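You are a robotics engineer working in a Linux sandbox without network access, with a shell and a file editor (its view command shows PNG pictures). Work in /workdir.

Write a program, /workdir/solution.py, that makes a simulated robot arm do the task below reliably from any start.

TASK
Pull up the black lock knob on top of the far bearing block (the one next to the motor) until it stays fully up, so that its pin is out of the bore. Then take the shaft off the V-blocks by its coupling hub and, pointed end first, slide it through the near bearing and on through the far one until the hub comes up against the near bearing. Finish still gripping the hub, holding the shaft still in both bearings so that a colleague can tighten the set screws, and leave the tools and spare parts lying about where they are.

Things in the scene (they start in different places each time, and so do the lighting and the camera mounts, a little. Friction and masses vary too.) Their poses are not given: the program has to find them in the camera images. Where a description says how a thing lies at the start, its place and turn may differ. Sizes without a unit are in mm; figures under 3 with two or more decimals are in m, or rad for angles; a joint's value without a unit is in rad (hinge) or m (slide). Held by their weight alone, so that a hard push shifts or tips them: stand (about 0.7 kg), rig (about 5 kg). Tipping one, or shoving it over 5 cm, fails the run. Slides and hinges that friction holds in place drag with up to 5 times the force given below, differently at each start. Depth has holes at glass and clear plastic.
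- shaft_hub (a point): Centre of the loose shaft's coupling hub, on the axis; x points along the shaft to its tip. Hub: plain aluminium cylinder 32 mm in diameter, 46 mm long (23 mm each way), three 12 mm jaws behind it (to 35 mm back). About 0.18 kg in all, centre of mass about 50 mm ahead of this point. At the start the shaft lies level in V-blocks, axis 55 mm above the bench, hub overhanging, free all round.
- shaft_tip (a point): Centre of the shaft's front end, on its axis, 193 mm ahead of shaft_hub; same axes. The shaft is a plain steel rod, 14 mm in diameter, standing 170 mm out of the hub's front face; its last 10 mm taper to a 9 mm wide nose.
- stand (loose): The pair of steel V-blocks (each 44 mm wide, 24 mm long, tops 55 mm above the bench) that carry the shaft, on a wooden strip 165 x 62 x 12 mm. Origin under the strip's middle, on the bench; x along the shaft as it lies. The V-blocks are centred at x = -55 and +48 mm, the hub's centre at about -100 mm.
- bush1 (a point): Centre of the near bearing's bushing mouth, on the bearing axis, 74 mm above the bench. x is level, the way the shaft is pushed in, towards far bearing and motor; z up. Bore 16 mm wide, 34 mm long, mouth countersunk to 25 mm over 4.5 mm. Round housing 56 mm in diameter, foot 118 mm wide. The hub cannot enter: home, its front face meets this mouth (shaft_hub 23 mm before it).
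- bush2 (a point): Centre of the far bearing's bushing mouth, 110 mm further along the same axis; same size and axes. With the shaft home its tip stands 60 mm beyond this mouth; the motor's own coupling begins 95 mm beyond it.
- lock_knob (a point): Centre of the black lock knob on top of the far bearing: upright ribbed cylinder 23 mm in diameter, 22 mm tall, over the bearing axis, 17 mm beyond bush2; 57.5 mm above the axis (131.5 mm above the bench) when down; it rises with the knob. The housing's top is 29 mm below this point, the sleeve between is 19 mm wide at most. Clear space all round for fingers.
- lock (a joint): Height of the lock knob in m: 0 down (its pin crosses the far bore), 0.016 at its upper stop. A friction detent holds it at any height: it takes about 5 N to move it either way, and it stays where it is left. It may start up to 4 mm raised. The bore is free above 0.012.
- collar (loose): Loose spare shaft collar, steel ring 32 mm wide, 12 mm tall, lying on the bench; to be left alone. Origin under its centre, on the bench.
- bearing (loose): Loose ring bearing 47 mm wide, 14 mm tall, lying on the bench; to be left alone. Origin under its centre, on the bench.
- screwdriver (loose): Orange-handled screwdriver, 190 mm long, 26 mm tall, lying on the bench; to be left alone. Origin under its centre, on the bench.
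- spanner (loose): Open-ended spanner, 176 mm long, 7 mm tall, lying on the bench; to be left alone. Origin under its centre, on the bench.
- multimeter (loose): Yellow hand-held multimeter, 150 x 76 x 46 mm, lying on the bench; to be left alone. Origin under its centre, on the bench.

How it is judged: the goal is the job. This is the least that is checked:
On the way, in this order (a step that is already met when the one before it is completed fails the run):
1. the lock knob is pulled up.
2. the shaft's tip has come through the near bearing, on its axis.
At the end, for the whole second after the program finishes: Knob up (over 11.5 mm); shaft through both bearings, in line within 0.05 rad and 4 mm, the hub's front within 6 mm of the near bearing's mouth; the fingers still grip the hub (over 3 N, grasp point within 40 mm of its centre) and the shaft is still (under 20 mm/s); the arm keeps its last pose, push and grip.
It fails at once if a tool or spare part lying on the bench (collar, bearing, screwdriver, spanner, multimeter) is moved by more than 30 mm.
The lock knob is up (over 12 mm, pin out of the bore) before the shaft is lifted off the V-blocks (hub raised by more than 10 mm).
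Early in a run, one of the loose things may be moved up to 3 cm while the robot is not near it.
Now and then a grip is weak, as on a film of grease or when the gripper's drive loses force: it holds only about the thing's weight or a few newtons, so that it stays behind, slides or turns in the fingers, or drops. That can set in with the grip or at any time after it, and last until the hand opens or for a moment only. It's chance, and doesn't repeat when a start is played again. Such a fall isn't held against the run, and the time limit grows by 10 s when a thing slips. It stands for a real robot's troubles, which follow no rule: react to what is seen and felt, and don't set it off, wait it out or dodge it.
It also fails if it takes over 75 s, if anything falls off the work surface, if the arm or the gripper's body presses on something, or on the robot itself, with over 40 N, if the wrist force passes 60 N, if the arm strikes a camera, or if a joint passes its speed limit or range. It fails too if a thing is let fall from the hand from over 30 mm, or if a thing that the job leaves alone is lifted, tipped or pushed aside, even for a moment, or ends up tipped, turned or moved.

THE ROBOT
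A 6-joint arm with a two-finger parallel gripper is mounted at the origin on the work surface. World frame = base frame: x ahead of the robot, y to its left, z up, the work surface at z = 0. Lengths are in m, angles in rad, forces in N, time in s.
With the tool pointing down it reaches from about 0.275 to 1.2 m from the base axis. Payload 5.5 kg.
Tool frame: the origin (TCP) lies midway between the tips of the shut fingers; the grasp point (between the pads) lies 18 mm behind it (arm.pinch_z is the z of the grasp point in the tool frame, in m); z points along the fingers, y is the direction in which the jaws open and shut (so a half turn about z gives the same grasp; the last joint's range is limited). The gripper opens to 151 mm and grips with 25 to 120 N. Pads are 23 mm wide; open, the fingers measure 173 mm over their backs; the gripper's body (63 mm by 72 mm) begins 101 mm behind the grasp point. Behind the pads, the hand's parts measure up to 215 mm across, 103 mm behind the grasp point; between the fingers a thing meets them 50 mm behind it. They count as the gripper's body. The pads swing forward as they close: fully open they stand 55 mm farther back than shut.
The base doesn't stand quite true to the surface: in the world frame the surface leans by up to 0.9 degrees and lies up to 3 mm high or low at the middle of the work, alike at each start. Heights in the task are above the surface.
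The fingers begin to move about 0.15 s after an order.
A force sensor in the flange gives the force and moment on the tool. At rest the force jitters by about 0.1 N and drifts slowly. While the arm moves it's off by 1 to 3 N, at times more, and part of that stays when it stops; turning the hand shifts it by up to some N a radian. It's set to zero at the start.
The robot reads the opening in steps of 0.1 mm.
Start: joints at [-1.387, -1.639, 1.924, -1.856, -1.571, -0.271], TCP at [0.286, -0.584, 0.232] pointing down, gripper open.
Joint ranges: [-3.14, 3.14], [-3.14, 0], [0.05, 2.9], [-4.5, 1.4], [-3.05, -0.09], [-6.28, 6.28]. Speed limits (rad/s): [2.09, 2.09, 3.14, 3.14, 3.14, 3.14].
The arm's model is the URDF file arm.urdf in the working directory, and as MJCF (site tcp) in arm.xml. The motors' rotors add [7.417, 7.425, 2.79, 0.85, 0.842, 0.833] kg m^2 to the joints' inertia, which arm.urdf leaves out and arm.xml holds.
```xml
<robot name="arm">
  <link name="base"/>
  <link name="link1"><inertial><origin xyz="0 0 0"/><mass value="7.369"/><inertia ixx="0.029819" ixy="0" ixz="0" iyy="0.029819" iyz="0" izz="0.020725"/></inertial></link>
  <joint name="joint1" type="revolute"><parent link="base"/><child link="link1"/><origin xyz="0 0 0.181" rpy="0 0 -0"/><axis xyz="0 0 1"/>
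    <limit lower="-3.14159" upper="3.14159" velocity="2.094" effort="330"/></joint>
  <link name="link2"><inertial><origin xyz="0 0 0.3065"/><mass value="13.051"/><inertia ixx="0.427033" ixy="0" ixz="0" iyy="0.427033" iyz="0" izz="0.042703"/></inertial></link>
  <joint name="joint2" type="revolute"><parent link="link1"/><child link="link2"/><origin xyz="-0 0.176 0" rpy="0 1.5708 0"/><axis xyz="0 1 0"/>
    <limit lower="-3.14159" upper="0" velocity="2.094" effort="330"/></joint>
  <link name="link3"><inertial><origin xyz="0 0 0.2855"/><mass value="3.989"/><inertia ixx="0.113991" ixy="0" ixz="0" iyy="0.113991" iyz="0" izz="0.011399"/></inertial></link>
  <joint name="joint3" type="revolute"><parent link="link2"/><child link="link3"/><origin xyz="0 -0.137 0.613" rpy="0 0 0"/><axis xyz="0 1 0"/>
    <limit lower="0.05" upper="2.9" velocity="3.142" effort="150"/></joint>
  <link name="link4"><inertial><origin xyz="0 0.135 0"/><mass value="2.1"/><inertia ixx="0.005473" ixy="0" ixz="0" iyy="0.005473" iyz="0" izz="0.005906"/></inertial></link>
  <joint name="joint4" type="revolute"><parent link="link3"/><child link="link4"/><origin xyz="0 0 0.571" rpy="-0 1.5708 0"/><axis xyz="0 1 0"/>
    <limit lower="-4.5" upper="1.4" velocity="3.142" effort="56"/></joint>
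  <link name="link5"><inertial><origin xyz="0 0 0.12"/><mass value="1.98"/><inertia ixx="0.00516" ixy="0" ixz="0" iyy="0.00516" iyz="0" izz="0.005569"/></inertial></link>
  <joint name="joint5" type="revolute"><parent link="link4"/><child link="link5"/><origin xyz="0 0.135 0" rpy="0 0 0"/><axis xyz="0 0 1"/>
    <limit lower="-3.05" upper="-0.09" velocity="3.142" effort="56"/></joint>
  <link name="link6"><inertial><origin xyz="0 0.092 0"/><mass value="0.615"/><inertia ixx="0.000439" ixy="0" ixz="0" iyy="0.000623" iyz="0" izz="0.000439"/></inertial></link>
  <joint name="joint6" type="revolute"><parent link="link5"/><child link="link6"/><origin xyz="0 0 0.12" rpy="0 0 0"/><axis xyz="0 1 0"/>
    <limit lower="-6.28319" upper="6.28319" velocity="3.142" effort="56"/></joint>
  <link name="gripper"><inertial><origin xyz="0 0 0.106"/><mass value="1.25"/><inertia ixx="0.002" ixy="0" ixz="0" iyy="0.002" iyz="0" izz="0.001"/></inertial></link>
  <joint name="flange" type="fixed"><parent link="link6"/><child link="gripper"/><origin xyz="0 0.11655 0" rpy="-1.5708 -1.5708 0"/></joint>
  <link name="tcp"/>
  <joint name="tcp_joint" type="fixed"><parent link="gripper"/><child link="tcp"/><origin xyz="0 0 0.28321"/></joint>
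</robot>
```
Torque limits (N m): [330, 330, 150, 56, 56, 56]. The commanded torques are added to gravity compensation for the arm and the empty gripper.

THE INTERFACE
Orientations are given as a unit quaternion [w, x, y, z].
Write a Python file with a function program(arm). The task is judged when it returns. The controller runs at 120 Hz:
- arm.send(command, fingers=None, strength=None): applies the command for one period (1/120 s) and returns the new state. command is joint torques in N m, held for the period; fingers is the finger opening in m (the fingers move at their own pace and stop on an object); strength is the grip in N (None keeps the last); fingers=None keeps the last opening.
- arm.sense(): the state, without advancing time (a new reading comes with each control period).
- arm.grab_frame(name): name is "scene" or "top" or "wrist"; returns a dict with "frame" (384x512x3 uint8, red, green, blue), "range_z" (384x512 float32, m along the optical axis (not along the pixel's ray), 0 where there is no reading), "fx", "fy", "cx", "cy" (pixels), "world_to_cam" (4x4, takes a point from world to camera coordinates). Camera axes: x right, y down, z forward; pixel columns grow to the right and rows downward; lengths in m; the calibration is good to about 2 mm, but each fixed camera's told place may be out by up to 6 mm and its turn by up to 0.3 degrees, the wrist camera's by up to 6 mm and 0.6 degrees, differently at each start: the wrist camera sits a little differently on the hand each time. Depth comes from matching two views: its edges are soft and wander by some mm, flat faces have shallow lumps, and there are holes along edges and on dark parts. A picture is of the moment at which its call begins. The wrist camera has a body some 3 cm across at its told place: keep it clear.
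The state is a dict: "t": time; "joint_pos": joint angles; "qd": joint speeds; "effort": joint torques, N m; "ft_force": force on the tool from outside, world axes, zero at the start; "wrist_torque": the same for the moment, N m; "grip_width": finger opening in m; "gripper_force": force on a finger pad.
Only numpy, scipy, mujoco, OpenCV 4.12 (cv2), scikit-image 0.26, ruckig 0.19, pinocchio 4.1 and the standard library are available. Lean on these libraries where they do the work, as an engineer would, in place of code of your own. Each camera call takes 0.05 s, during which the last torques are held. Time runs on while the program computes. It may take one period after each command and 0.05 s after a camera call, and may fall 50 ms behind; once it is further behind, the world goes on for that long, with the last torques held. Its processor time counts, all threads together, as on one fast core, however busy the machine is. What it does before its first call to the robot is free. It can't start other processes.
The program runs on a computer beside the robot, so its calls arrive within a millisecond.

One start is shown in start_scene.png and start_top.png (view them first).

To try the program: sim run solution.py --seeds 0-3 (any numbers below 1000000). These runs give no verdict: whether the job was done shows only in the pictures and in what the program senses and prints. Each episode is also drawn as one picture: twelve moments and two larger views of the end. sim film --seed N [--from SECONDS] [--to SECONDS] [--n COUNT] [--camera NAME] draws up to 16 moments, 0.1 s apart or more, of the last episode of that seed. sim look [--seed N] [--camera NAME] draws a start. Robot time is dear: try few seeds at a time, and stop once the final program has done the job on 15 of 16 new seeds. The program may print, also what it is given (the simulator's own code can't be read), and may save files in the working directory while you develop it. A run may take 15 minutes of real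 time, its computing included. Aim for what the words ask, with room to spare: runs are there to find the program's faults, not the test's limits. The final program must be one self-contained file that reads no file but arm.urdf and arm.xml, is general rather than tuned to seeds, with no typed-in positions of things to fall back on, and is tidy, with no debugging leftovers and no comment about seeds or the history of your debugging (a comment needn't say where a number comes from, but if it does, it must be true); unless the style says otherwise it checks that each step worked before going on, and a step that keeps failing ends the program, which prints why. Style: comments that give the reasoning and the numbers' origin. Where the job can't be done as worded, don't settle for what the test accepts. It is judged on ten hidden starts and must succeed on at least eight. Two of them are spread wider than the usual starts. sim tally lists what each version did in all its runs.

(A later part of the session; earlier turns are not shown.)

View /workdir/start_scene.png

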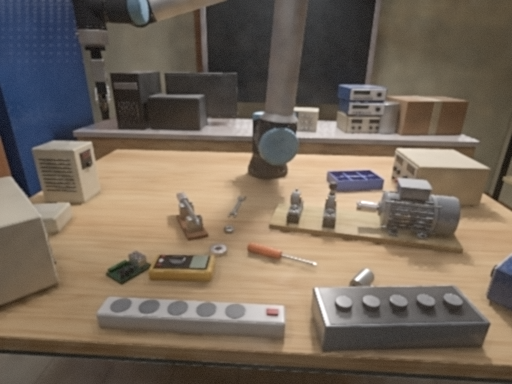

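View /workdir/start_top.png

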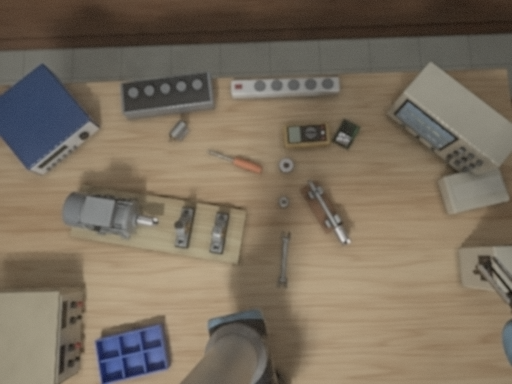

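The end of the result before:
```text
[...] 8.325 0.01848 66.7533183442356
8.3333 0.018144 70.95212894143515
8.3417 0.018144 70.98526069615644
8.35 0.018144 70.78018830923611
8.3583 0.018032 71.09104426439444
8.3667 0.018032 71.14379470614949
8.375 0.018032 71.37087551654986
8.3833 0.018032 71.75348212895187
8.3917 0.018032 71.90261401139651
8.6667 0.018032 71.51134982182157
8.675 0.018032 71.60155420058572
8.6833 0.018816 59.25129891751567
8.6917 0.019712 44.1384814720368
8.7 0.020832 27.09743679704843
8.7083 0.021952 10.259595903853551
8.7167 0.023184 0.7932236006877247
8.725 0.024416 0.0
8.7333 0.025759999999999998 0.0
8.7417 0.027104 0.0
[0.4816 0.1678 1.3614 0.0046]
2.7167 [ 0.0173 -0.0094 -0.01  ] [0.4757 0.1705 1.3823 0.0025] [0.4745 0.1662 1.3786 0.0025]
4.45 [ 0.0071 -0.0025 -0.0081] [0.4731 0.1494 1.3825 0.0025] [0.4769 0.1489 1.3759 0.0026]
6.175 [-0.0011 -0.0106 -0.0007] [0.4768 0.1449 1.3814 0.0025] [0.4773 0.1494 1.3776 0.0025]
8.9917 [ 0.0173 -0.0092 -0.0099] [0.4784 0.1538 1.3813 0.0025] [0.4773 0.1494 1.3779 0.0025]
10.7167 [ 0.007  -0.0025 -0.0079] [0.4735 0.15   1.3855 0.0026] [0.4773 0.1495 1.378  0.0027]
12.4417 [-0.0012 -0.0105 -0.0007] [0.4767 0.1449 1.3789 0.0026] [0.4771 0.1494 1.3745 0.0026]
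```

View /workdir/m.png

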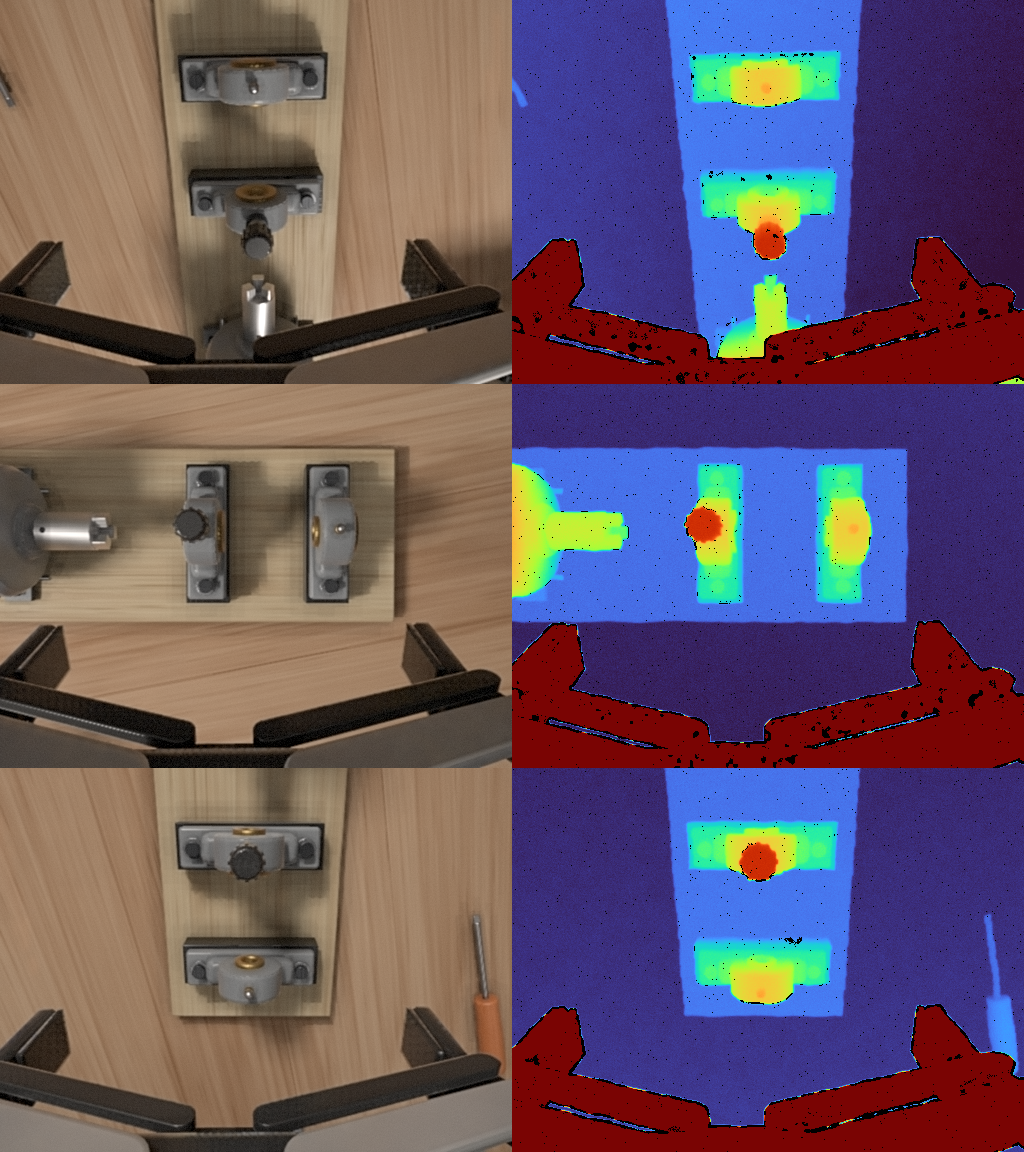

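```bash
cd /workdir; python - <<'E'
s=open('solution.py').read()
s=s.replace("((-np.pi, 0), (-np.pi / 2, -0.35), (0, 0))","((-np.pi, 0), (-np.pi / 2, -0.35), (-np.pi / 2, 0), (0, 0))")
s=s.replace('''of its mounting; the tilted one shows those along and about the fingers."""''','''of its mounting; the tilted one shows those along and about the fingers. Three
        views would do: the fourth makes it show if the rig is moved meanwhile."""''')
s=s.replace("misfit < 0.002","misfit < 0.0012")
s=s.replace('''
    def __init__(self, arm):
        self.model''','''    FINGER_FLEX = 0.000065              # m/N: the knob reads 4.6 mm narrower at 71 N

    def __init__(self, arm):
        self.model''')
s=s.replace('''    def send(self, torque):''','''    @property
    def held_width(self):
        """The width of what is between the pads."""
        return self.state["grip_width"] + self.FINGER_FLEX * self.state["gripper_force"]

    def send(self, torque):''')
s=s.replace('abs(robot.state["grip_width"] - 2 * KNOB_RADIUS)','abs(robot.held_width - 2 * KNOB_RADIUS)')
s=s.replace('''        state = self.robot.state
        return abs(state["grip_width"] - 2 * HUB_RADIUS) < 0.002 and state["gripper_force"] > 15''','''        robot = self.robot
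        return abs(robot.held_width - 2 * HUB_RADIUS) < 0.003 and robot.state["gripper_force"] > 15''')
s=s.replace('robot.state["grip_width"] > ROD_RADIUS','robot.held_width > 1.5 * ROD_RADIUS')
open('solution.py','w').write(s)
E
python dev/mk.py; sim run dev/run.py --seeds 0-1
```

```text
seed 0: ran (36.4 s, 0.27 s of it while the program computed)
  peaks (forces smoothed over 0.04 s; joint_speed as a share of its limit): {'wrist_N': 20.06, 'joint_speed': 0.53}
  printed:
      7.3 s: the views of the rig do not agree; looking again
     20.4 s: the knob is 16.4 mm up
     35.0 s: done: the shaft is through both bearings, measured gap at the hub -0.8 mm
    data/r_23228_476_149.pkl mount [-3.58 -3.34 -0.71  2.41  7.17  6.06] plane [ 8.03 -9.95 -6.12] rig [ 476.45  149.29 1376.75   16.38] held [ 0. -0. -0. -0.  0.]
seed 1: ran (29.82 s, 0.33 s of it while the program computed)
  peaks (forces smoothed over 0.04 s; joint_speed as a share of its limit): {'wrist_N': 19.7, 'joint_speed': 0.56}
  printed:
     12.9 s: the knob is 15.9 mm up
     28.4 s: done: the shaft is through both bearings, measured gap at the hub -0.2 mm
    data/r_23222_645_60.pkl mount [ 3.15 -2.3  -0.19  3.12  1.27  4.61] plane [ 8.15 -9.94 -6.67] rig [ 645.21   59.51 1750.26   15.92] held [ 0.  0. -0.  0.  0.]
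seed 0 drawn, picture: /workdir/pics/film_11_0.png
seed 1 drawn, picture: /workdir/pics/film_11_1.png
2 run
```

View /workdir/pics/film_11_1.png

```bash
cd /workdir/dev; python show.py 23222 8.5 29; python -c "
from util import *
d=pickle.load(open(glob.glob('../data/r_23222*')[-1],'rb'));F=d['F'];print([round(f[0],1) for f in F])
cv2.imwrite('../m2.png',np.vstack([pair(F[i][2],lo=0,hi=.2) for i in (7,-4,-1)]))"
```

View /workdir/m.png

View /workdir/m2.png

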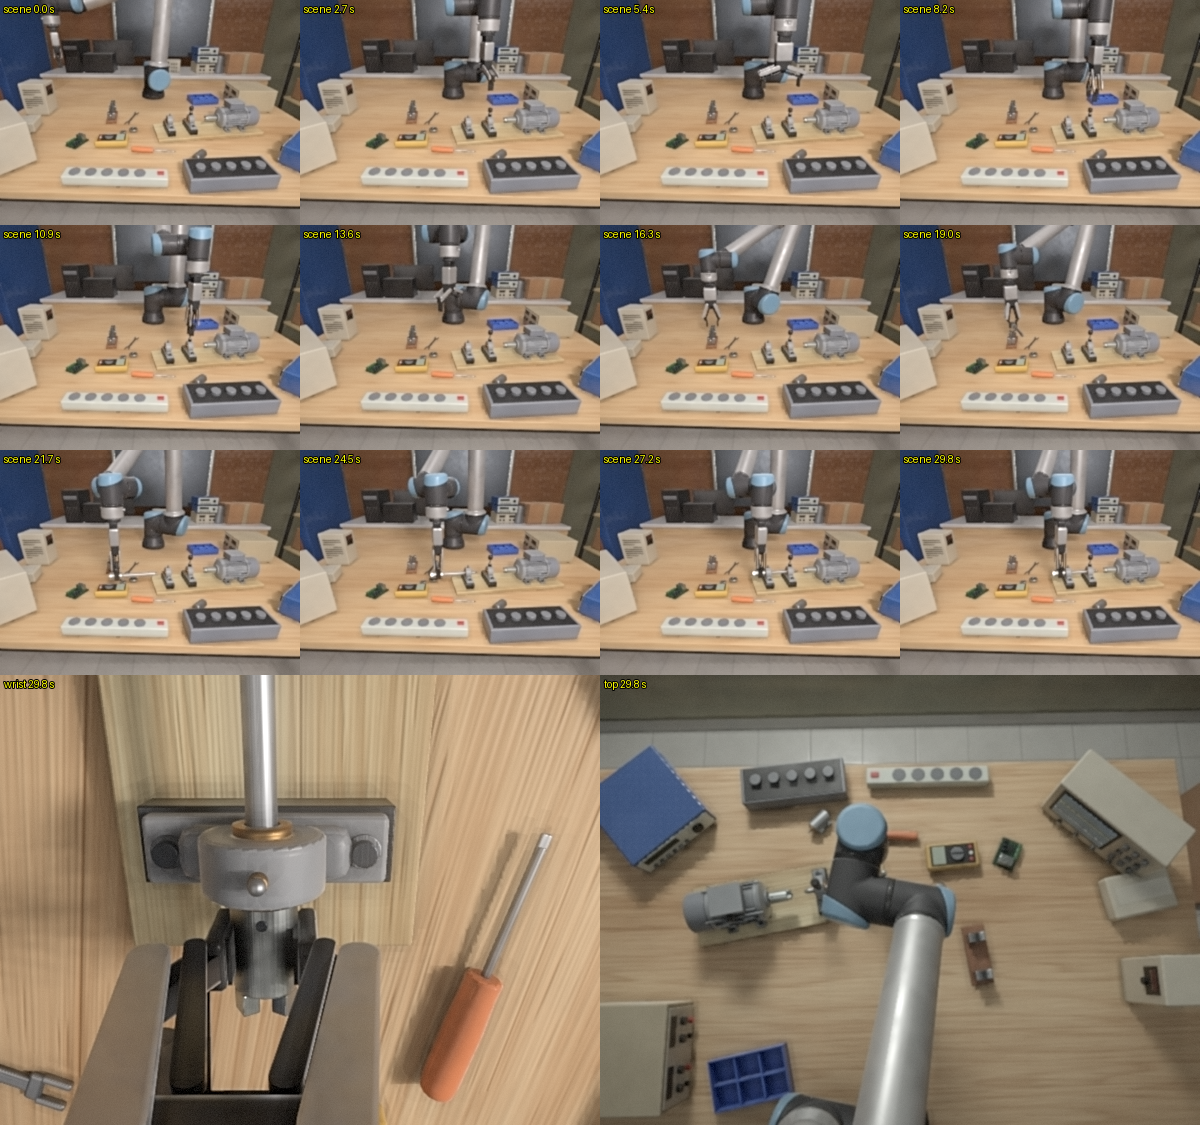

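```text
17.59 [ 0. -0. -0. -0.  0.]
17.86 [ 0.  0. -0.  0.  0.]
18.12 [ 0. -0. -0. -0.  0.]
18.39 [ 0. -0. -0. -0.  0.]
18.66 [ 0.  0. -0.  0.  0.]
18.93 [ 0.  0. -0.  0.  0.]
19.19 [ 0.  0. -0.  0.  0.]
19.46 [ 0.  0. -0.  0.  0.]
19.73 [ 0.  0. -0.  0.  0.]
19.99 [ 0.  0. -0.  0.  0.]
20.26 [ 0.  0. -0.  0.  0.]
20.52 [ 0.  0. -0.  0.  0.]
20.78 [ 0.  0. -0.  0.  0.]
21.05 [ 0.  0. -0.  0.  0.]
21.40 [ 0.  0. -0.  0.  0.]
21.87 [ 0.  0. -0.  0.  0.]
22.13 [ 0.  0. -0.  0.  0.]
22.39 [ 0.  0. -0.  0.  0.]
22.66 [ 0.  0. -0.  0.  0.]
28.18 [ 0.  0. -0.  0.  0.]
[0.0, 2.6, 4.3, 5.5, 7.2, 12.9, 14.6, 17.5, 17.8, 18.1, 18.3, 18.6, 18.9, 19.1, 19.4, 19.7, 19.9, 20.2, 20.5, 20.7, 21.0, 21.4, 21.8, 22.1, 22.3, 22.6, 28.1]
```

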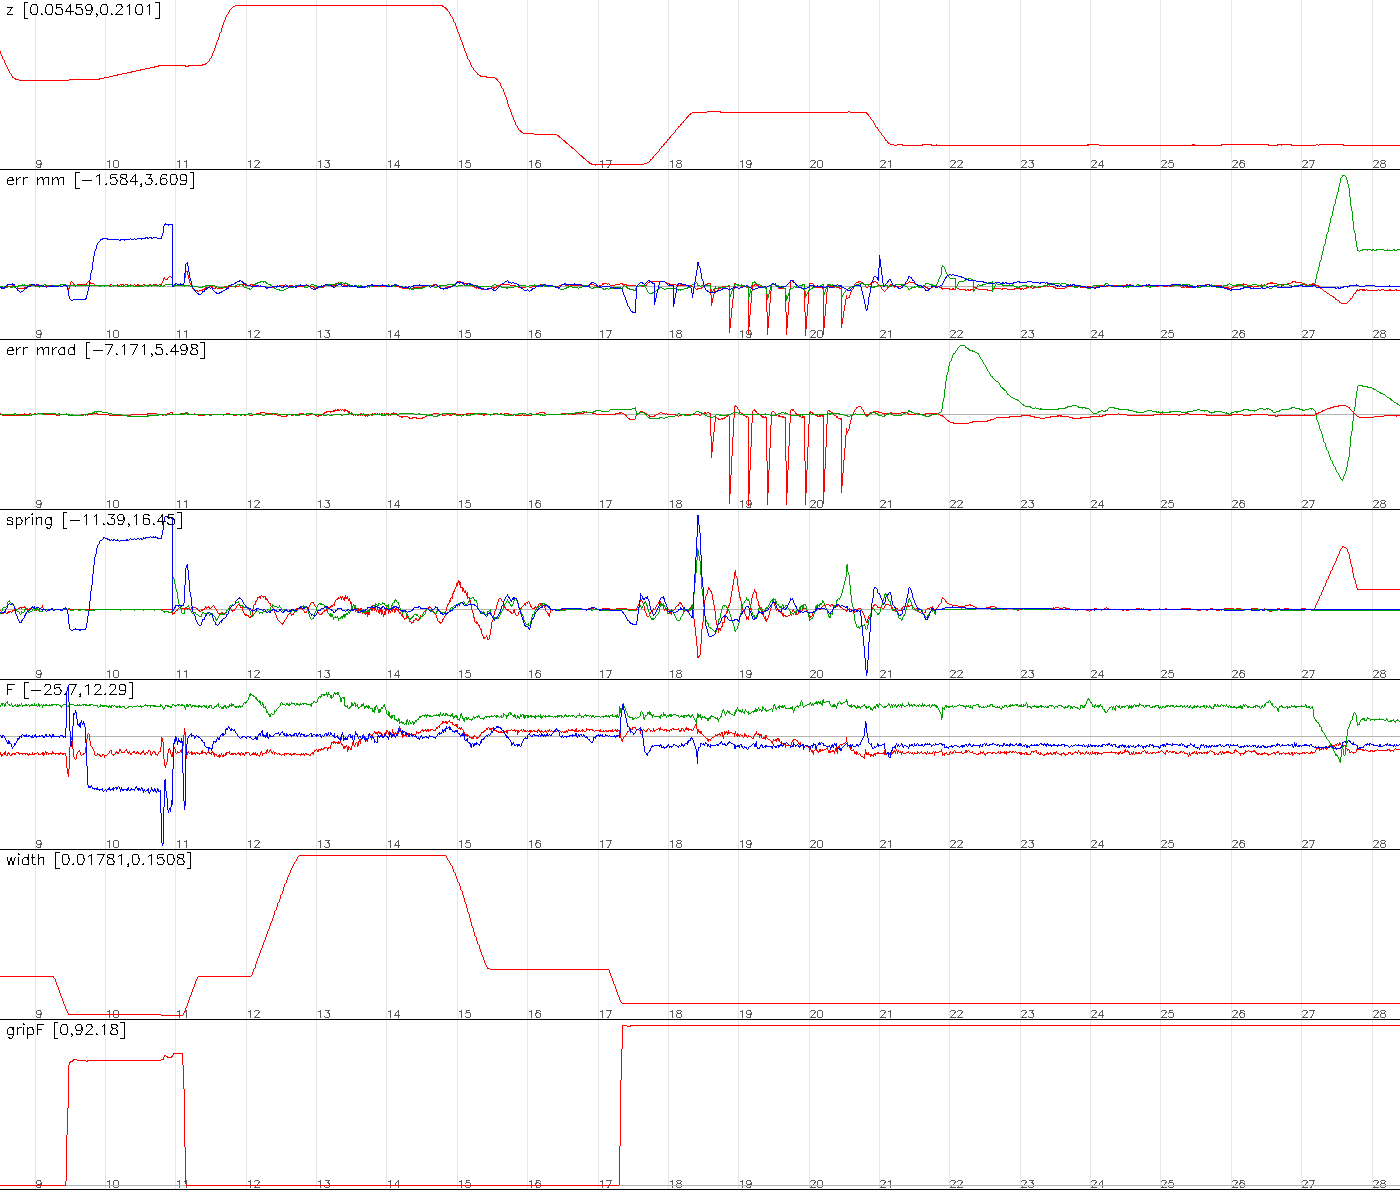

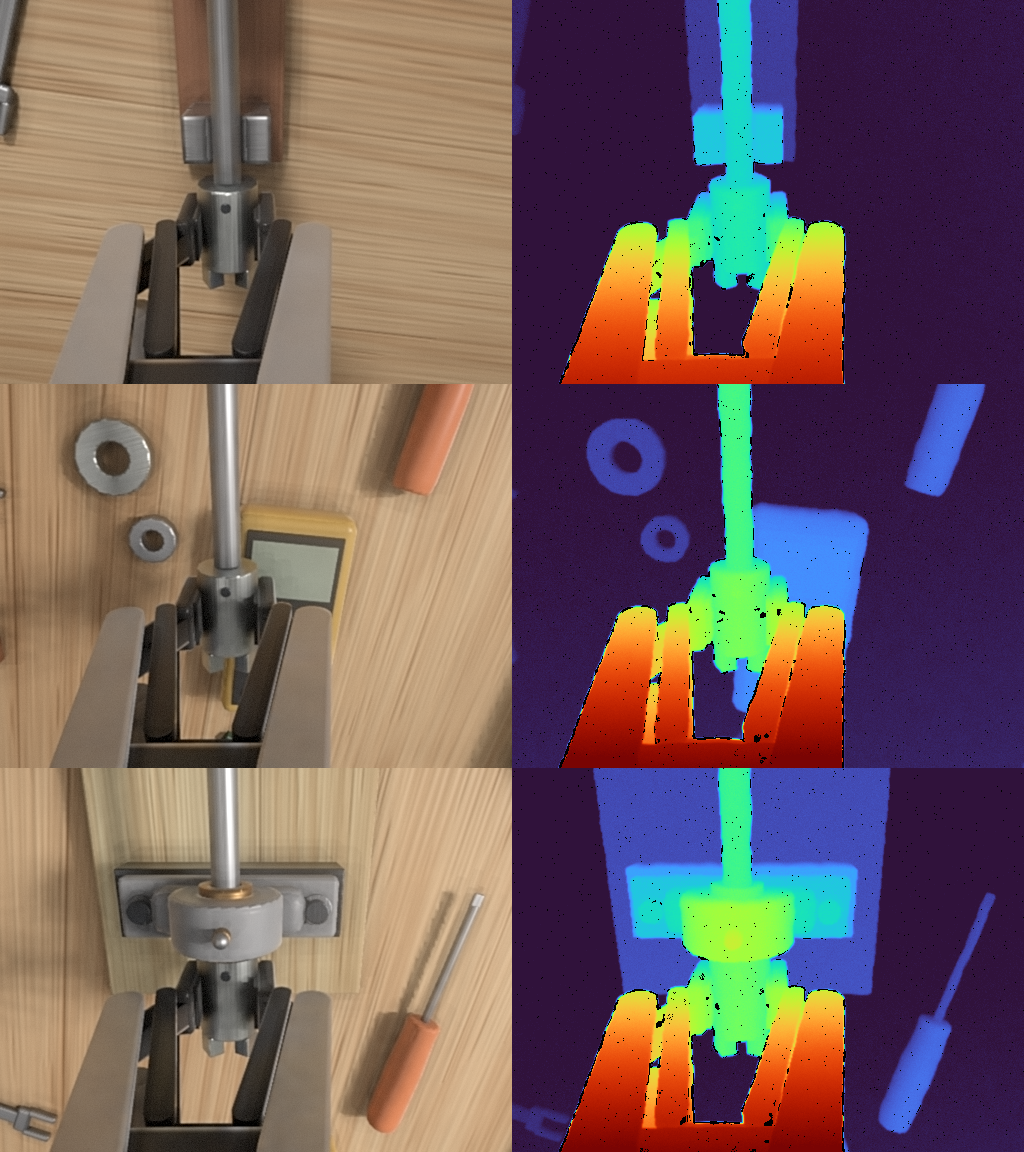

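```bash
cd /workdir; python - <<'E'
s=open('solution.py').read()
s=s.replace('''        unknowns = least_squares(lambda u: weights * residuals(u), unknowns, x_scale=1.0, max_nfev=3).x
''','''        # Solved for the step: SciPy sizes its trust region by a start that is not zero.
        unknowns = unknowns + least_squares(lambda step: weights * residuals(unknowns + step),
                                            np.zeros(len(start)), max_nfev=3).x
''')
s=s.replace('''        plan.max_acceleration, plan.max_jerk = [1.2], [10.0]
''','''        limit = min(1.2, 8 * speed)     # slow moves are delicate ones, so they also start gently
        plan.max_acceleration, plan.max_jerk = [limit], [10 * limit]
''')
s=s.replace("z=remaining + 0.008), 0.015, at_stop","z=remaining + 0.008), 0.01, at_stop")
s=s.replace('''    def blocked(self):
        """A free shaft slides with 1 or 2 N. Stopping at 10 N leaves the 5 kg rig in place."""
        return self.robot.spring @ matrix(self.held)[:3, 0] > 10
''','''    def blocked(self, force=10):
        """A free shaft slides with under 2 N. Stopping at 10 N leaves the 5 kg rig in place."""
        return self.robot.spring @ matrix(self.held)[:3, 0] > force
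''')
s=s.replace("home + 0.008)), 0.01, trouble)","home + 0.008)), 0.01, lambda: self.blocked(6))")
open('solution.py','w').write(s)
E
python dev/mk.py; sim run dev/run.py --seeds 2-7
```

```text
seed 2: ran (66.67 s, 0.45 s of it while the program computed)
  peaks (forces smoothed over 0.04 s; joint_speed as a share of its limit): {'wrist_N': 18.58, 'joint_speed': 0.51}
  printed:
     13.2 s: the knob is 15.6 mm up
     30.4 s: the hub is -5.0 mm from the bearing, or loosely held; letting go to grip again
     38.1 s: the hub was not felt to reach the bearing; letting go to grip again
     46.5 s: the hub is -4.4 mm from the bearing, or loosely held; letting go to grip again
     55.0 s: the hub is -5.2 mm from the bearing, or loosely held; letting go to grip again
     63.5 s: the hub is -5.5 mm from the bearing, or loosely held; letting go to grip again
     64.8 s: stopped: the shaft was not home after 5 grips
    data/r_23388_572_78.pkl mount [-1.45 -4.06 -2.66  0.31 -3.65 -3.68] plane [ 8.05 -9.86 -5.52] rig [ 571.52   78.49 1402.16   15.61] held [ 0.17  0.1  -1.16  0.32 -9.72]
seed 3: ran (66.25 s, 0.46 s of it while the program computed)
  peaks (forces smoothed over 0.04 s; joint_speed as a share of its limit): {'wrist_N': 18.26, 'joint_speed': 0.57}
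  printed:
     13.1 s: the knob is 16.3 mm up
     30.1 s: the hub is -4.6 mm from the bearing, or loosely held; letting go to grip again
     38.5 s: the hub is -5.4 mm from the bearing, or loosely held; letting go to grip again
     47.0 s: the hub is -4.4 mm from the bearing, or loosely held; letting go to grip again
     55.4 s: the hub is -4.4 mm from the bearing, or loosely held; letting go to grip again
     63.1 s: the hub was not felt to reach the bearing; letting go to grip again
     64.4 s: stopped: the shaft was not home after 5 grips
    data/r_23381_577_13.pkl mount [-1.63 -0.19  1.89  3.42  3.85  4.05] plane [ 8.13 -9.99 -6.96] rig [ 576.82   13.17 1599.07   16.29] held [ 0.31  0.15 -0.89 -0.8  -7.58]
seed 4: ran (72.18 s, 0.56 s of it while the program computed)
  peaks (forces smoothed over 0.04 s; joint_speed as a share of its limit): {'wrist_N': 11.4, 'joint_speed': 0.53}
  printed:
      7.2 s: the views of the rig do not agree; looking again
     20.6 s: the knob is 16.0 mm up
     36.7 s: the hub is -4.7 mm from the bearing, or loosely held; letting go to grip again
     44.4 s: the hub was not felt to reach the bearing; letting go to grip again
     52.9 s: the hub is -4.9 mm from the bearing, or loosely held; letting go to grip again
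     61.2 s: the hub is -4.6 mm from the bearing, or loosely held; letting go to grip again
     69.0 s: the hub was not felt to reach the bearing; letting go to grip again
     70.3 s: stopped: the shaft was not home after 5 grips
    data/r_23381_551_55.pkl mount [-0.8   2.71 -4.47  3.71 -0.04  8.38] plane [ 8.06 -9.95 -6.28] rig [ 551.05   54.71 1403.26   16.03] held [ 0.28  0.2  -1.   -2.69 -8.5 ]
seed 5: ran (73.03 s, 0.44 s of it while the program computed)
  peaks (forces smoothed over 0.04 s; joint_speed as a share of its limit): {'wrist_N': 18.15, 'joint_speed': 0.53}
  printed:
      7.3 s: the views of the rig do not agree; looking again
     20.9 s: the knob is 16.4 mm up
     36.8 s: the hub is -4.5 mm from the bearing, or loosely held; letting go to grip again
     44.5 s: the hub was not felt to reach the bearing; letting go to grip again
     52.9 s: the hub is -4.8 mm from the bearing, or loosely held; letting go to grip again
     61.4 s: the hub is -4.2 mm from the bearing, or loosely held; letting go to grip again
     69.8 s: the hub is -5.2 mm from the bearing, or loosely held; letting go to grip again
     71.2 s: stopped: the shaft was not home after 5 grips
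    data/r_23385_469_198.pkl mount [-2.45  4.46 -2.25  0.22  0.26 -3.05] plane [ 8.04 -9.98 -6.99] rig [ 469.4   198.19 1486.88   16.45] held [  0.82  -0.03  -1.05  -1.33 -11.4 ]
seed 6: stopped at 72.87 s: the program stopped with an error, or used up its computing time (72.87 s, 0.29 s of it while the program computed)
  peaks (forces smoothed over 0.04 s; joint_speed as a share of its limit): {'wrist_N': 18.38, 'joint_speed': 0.55}
  printed:
    Traceback (most recent call last):
      File "/workdir/dev/run.py", line 968, in program
        pickle.dump(dict(L=r.L,F=r.F,H=r.H,rig=j.rig,err=j.robot.mount_error,plane=j.robot.plane),open(name,'wb'))
        ~~~~~~~~~~~^^^^^^^^^^^^^^^^^^^^^^^^^^^^^^^^^^^^^^^^^^^^^^^^^^^^^^^^^^^^^^^^^^^^^^^^^^^^^^^^^^^^^^^^^^^^^^^
    OSError: [Errno 27] File too large
      7.2 s: the views of the rig do not agree; looking again
     20.9 s: the knob is 16.0 mm up
     26.3 s: stopped; the shaft has turned 0.04 rad in the hand
     37.6 s: the hub is -4.4 mm from the bearing, or loosely held; letting go to grip again
     46.0 s: the hub is -4.6 mm from the bearing, or loosely held; letting go to grip again
     54.5 s: the hub is -4.6 mm from the bearing, or loosely held; letting go to grip again
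     62.9 s: the hub is -4.9 mm from the bearing, or loosely held; letting go to grip again
     71.3 s: the hub is -4.3 mm from the bearing, or loosely held; letting go to grip again
     72.7 s: stopped: the shaft was not home after 5 grips
    data/r_23487_508_68.pkl mount [-2.75 -1.02  3.26  3.85  2.    5.3 ] plane [ 8.05 -9.95 -6.4 ] rig [ 508.18   68.02 1520.24   15.97] held [-1.73 -0.02 -1.01 -2.9  -9.82]
seed 7: ran (72.43 s, 0.53 s of it while the program computed)
  peaks (forces smoothed over 0.04 s; joint_speed as a share of its limit): {'wrist_N': 18.85, 'joint_speed': 0.54}
  printed:
      7.1 s: the views of the rig do not agree; looking again
     20.8 s: the knob is 16.0 mm up
     36.1 s: the hub is -4.5 mm from the bearing, or loosely held; letting go to grip again
     44.6 s: the hub is -6.2 mm from the bearing, or loosely held; letting go to grip again
     52.3 s: the hub was not felt to reach the bearing; letting go to grip again
     60.8 s: the hub is -4.8 mm from the bearing, or loosely held; letting go to grip again
     69.3 s: the hub is -5.3 mm from the bearing, or loosely held; letting go to grip again
     70.6 s: stopped: the shaft was not home after 5 grips
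    data/r_23482_551_25.pkl mount [ 1.64  0.31  0.54  6.77 -3.91  6.82] plane [ 8.06 -9.94 -6.14] rig [ 550.7    24.58 1457.37   16.01] held [ 0.58 -0.08 -1.04  2.68 -8.57]
seed 2 drawn, picture: /workdir/pics/film_17_2.png
seed 3 drawn, picture: /workdir/pics/film_17_3.png
seed 4 drawn, picture: /workdir/pics/film_17_4.png
seed 5 drawn, picture: /workdir/pics/film_17_5.png
seed 6 drawn, picture: /workdir/pics/film_17_6.png
seed 7 drawn, picture: /workdir/pics/film_17_7.png
6 run
```

```bash
cd /workdir/dev; wc -l ../solution.py; du -sh ../data; rm ../data/r_23487* ../data/r_23114* ../data/r_23120*; python show.py 23388 17 40; cat > t6.py <<'E'
import sys; sys.path.insert(0,'..')
from util import *
import solution as S
from t3 import scat
d=pickle.load(open(glob.glob('../data/r_23388*')[-1],'rb'));F=d['F'];print([(i,round(f[0],1)) for i,f in enumerate(F)])
Ps=[]
for t,n,f,h in F:
    if 12<t<14 or 29<t<33 or t>63:
        P=S.local(S.rig_pose(d['rig']),S.View(f).cloud(d['plane'],d['err']));Ps.append(P[abs(P[:,1])<.005]);print(t)
cv2.imwrite('../m2.png',scat(Ps,0,2,(-.09,-.08),(.16,.09),6000))
E
python t6.py
```

View /workdir/m.png

View /workdir/m2.png

```text
940 ../solution.py
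512M	../data
18.26 [ 0.1  0.2 -1.2 -1.  -9.6]
18.52 [-0.1  0.1 -1.2  0.5 -2.9]
18.78 [-0.   0.2 -1.1  0.6 -2.6]
19.05 [-0.  -0.1 -1.1  4.2 -2.8]
19.32 [-0.   0.1 -1.2  0.5 -2.2]
19.58 [ 0.1  0.2 -1.2  1.1 -2.8]
19.85 [-0.1  0.3 -1.2  0.7 -3.3]
20.12 [ 0.   0.1 -1.2  1.9 -3.9]
20.38 [-0.1  0.1 -1.1  1.6 -3.3]
20.64 [ 0.3  0.2 -1.2 -0.3 -2.4]
20.91 [ 0.1  0.2 -1.2  1.  -3.2]
21.18 [-0.1  0.2 -1.3  1.6 -3.5]
21.44 [ 0.   0.2 -1.2  2.8 -1.7]
21.71 [-0.2  0.2 -1.2  1.4 -2.5]
21.98 [-0.   0.1 -1.2  0.2 -3.1]
22.24 [-0.1  0.3 -1.2  2.3 -3. ]
22.51 [-0.1  0.3 -1.2 -2.8 -3.3]
22.81 [ 0.1  0.2 -1.1 -0.4 -1.9]
23.54 [ 0.1  0.2 -1.2  2.1 -2.3]
23.80 [ 0.1  0.2 -1.2  1.4 -3.1]
24.07 [ 0.2  0.3 -1.2  0.5 -3.1]
24.33 [ 0.1  0.2 -1.1  1.9 -0.7]
24.60 [-0.1  0.1 -1.2  1.6 -1.3]
30.15 [ 4.3  0.1 -1.2  1.5 -2.6]
35.66 [-0.7  0.1 -1.3  1.9 -7. ]
[(0, 0.0), (1, 2.5), (2, 4.2), (3, 5.3), (4, 7.0), (5, 13.1), (6, 15.2), (7, 18.2), (8, 18.5), (9, 18.7), (10, 19.0), (11, 19.3), (12, 19.5), (13, 19.8), (14, 20.1), (15, 20.3), (16, 20.6), (17, 20.9), (18, 21.1), (19, 21.4), (20, 21.7), (21, 21.9), (22, 22.2), (23, 22.5), (24, 22.8), (25, 23.5), (26, 23.8), (27, 24.0), (28, 24.3), (29, 24.6), (30, 30.1), (31, 32.7), (32, 35.6), (33, 40.4), (34, 43.3), (35, 46.3), (36, 48.9), (37, 51.8), (38, 54.8), (39, 57.4), (40, 60.2), (41, 63.2)]
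13.125
30.1
32.7
63.2333
```

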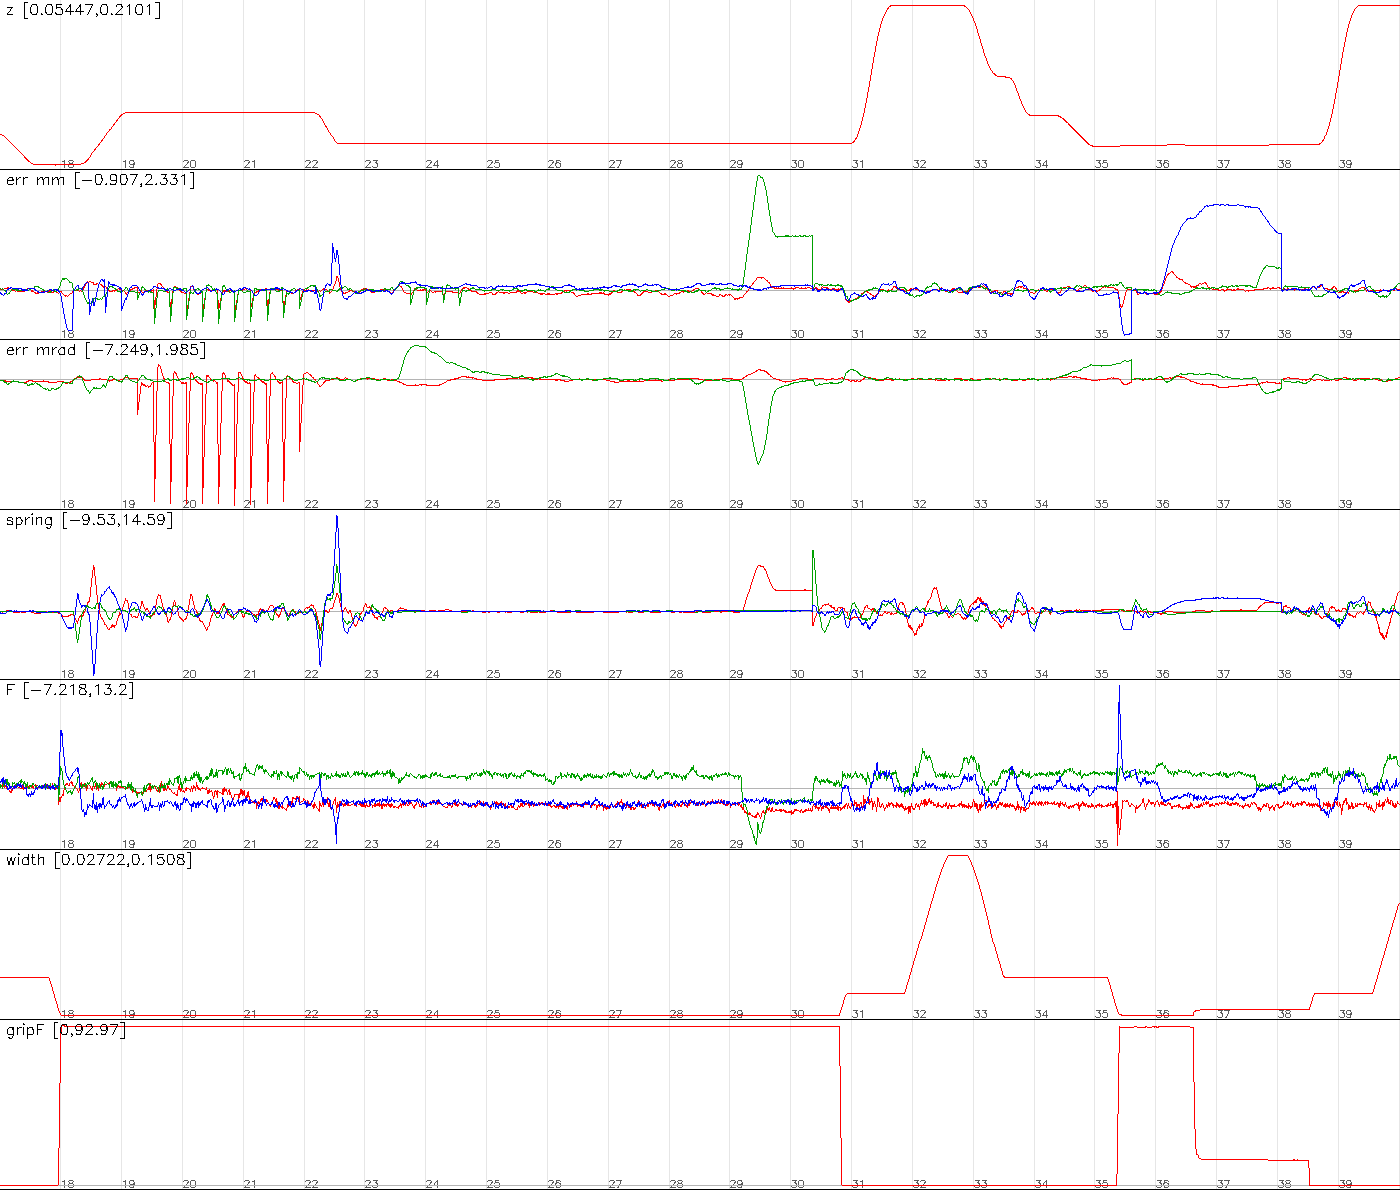

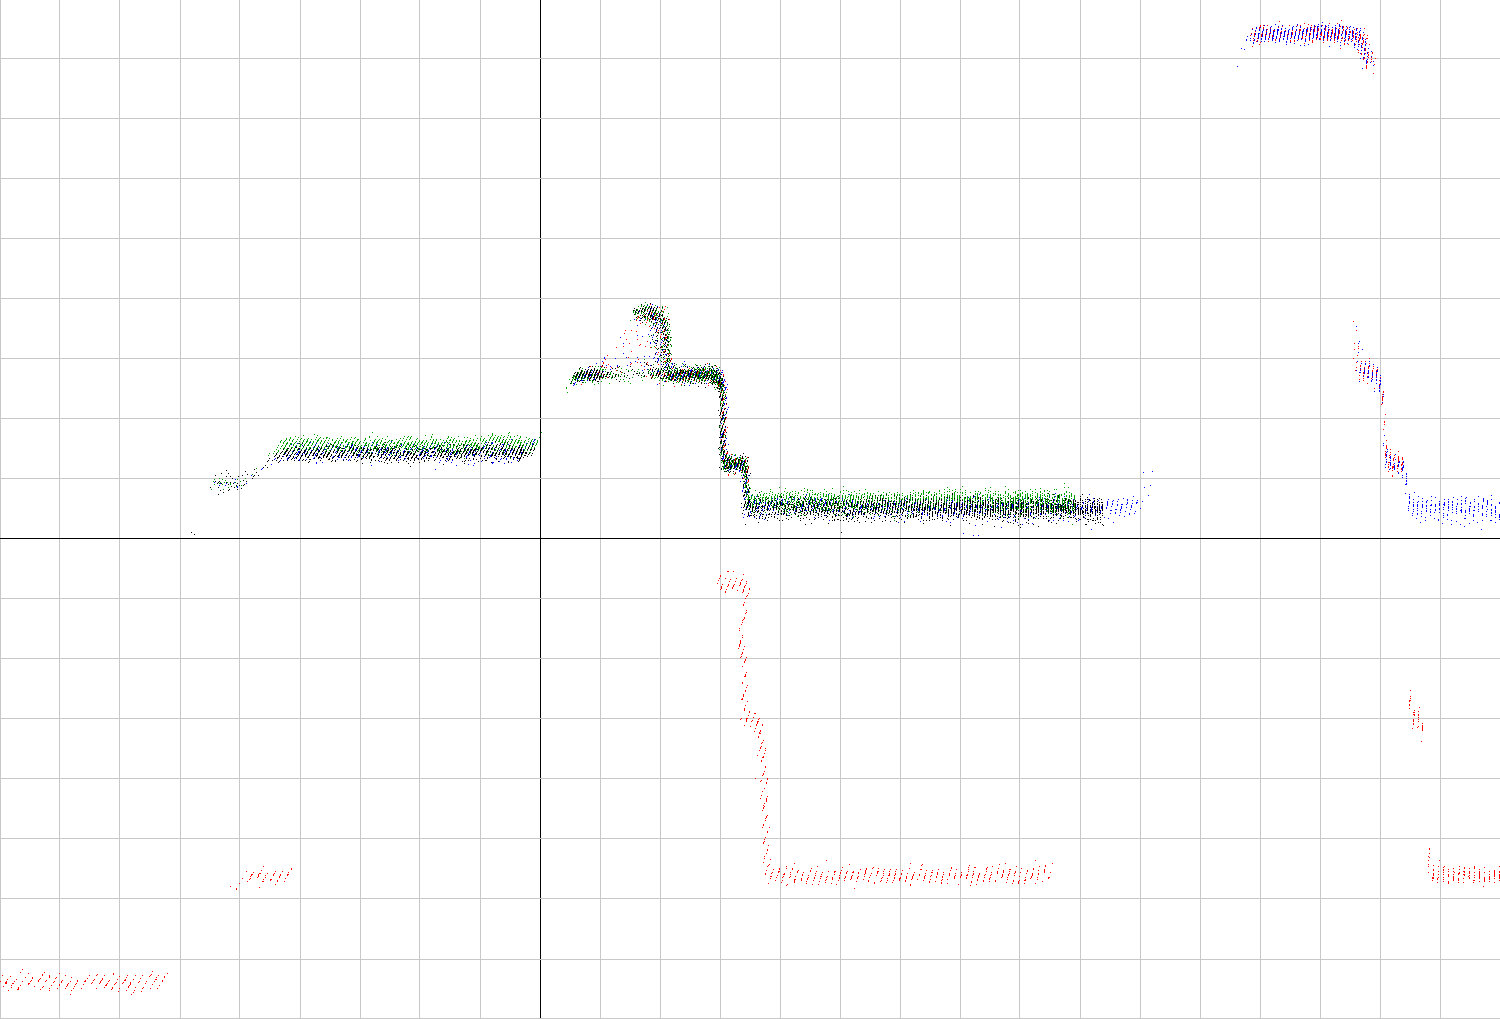

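```bash
cd /workdir/dev; cat > t7.py <<'E'
import sys; sys.path.insert(0,'..')
from util import *
import solution as S
ser=[]
for p in sorted(glob.glob('../data/r_23[34]*')):
    d=pickle.load(open(p,'rb'));L=d['L'];t=np.array([l[0]['t'] for l in L]);g=np.array([[l[0]['gripper_force'],l[0]['grip_width']*600] for l in L])
    ser.append(plot([(p,g)],x=t))
    print(p);rig=d['rig']
    for tt,n,f,h in d['F'][1:9]:
        if tt<15 and n=='wrist': print('  ',tt,S.fit_rig(S.View(f).cloud(d['plane'],d['err']),rig)*1e3)
cv2.imwrite('../m.png',np.vstack(ser))
E
python t7.py; grep -c '^$' ../solution.py; grep -n '^def \|^class ' ../solution.py | wc -l;  grep -n '^def \|^class ' ../solution.py
```

View /workdir/m.png

```text
../data/r_23381_551_55.pkl
   2.5 [ 533.7135   63.2776 1403.0847    2.6898]
   4.2333 [ 551.363    54.4458 1399.9453    2.5871]
   5.4083 [ 551.5956   54.5266 1402.7511    2.6501]
   7.1083 [ 551.5868   54.587  1403.3816    2.7395]
   9.9333 [ 551.7006   54.5693 1402.8566    2.5114]
   11.65 [ 551.2374   54.4965 1397.9313    2.805 ]
   12.775 [ 551.5789   54.2918 1403.784     2.6169]
   14.4833 [ 551.4266   54.6388 1402.024     2.7072]
../data/r_23381_577_13.pkl
   2.4083 [ 577.7995   13.1549 1601.7649    3.4606]
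   4.1 [ 577.751    12.899  1602.1056    3.5524]
   5.225 [ 577.876    13.2288 1603.7078    3.6149]
   6.925 [ 577.8395   13.1344 1603.2064    3.5007]
   13.05 [ 576.8246   13.1732 1599.0731   16.2912]
../data/r_23385_469_198.pkl
   2.7167 [ 495.9989  186.9288 1486.0203    2.1536]
   4.4333 [ 469.8296  198.532  1483.4114    2.2106]
   5.5583 [ 470.0842  198.2417 1485.3151    2.2097]
   7.2583 [ 469.9032  198.1542 1486.6877    2.1819]
   10.075 [ 469.9522  198.4148 1485.9666    2.1244]
   11.7833 [ 469.9313  198.4592 1484.3901    2.2078]
   12.9083 [ 470.0815  198.4488 1484.6543    2.0317]
   14.6083 [ 470.0815  198.2614 1487.044     2.2367]
../data/r_23388_572_78.pkl
   2.5333 [ 572.4053   78.2665 1406.9787    3.3008]
   4.1917 [ 572.094    78.2937 1403.7468    3.1834]
   5.3167 [ 572.3154   77.9184 1406.3206    3.1844]
   7.0167 [ 572.05     78.227  1404.5583    3.2632]
   13.125 [ 571.5241   78.4867 1402.1562   15.607 ]
../data/r_23482_551_25.pkl
   2.45 [ 565.6635   32.1637 1459.9681    0.8896]
   4.1667 [ 551.7764   23.9828 1461.1224    1.001 ]
   5.2917 [ 552.1152   24.235  1461.822     0.9241]
   7.0417 [ 551.5232   24.4821 1460.6325    1.1043]
   9.85 [ 552.1083   24.6221 1463.4495    0.8669]
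   11.5667 [ 551.729    24.1107 1460.4108    1.043 ]
   12.6917 [ 551.912    24.088  1461.8547    1.038 ]
   14.3917 [ 551.6181   24.5167 1461.4224    1.0678]
153
30
43:class Failure(Exception):
47:class Setback(Exception):
53:def rigid(rotation, position):
59:def matrix(pose):
64:def pose_of(transform):
70:def apply(transform, points):
74:def local(pose, points):
80:def shifted(pose, x=0.0, y=0.0, z=0.0):
85:def at_height(pose, z):
89:def wrap(angle):
93:def bench_frame(plane):
99:def camera_error(error):
103:def thin(points, count):
110:class View:
132:def fit_plane(view):
147:class HeightMap:
222:def cylinder(along, radial, half_length, radius):
228:def housing_distance(points):
237:def rig_distance(unknowns, points):
245:def rig_pose(unknowns):
249:def robust_fit(residuals, start):
261:def spot_rig(heights, near=None, radius=np.inf):
271:def fit_rig(points, rough):
285:def calibrate(sightings):
322:def shaft_distance(pose, points):
330:def spot_shaft(heights, near=None, radius=np.inf, count=1):
341:def fit_shaft(points, pose, rod_seen):
367:class Robot:
547:class Job:
934:def program(arm):
```

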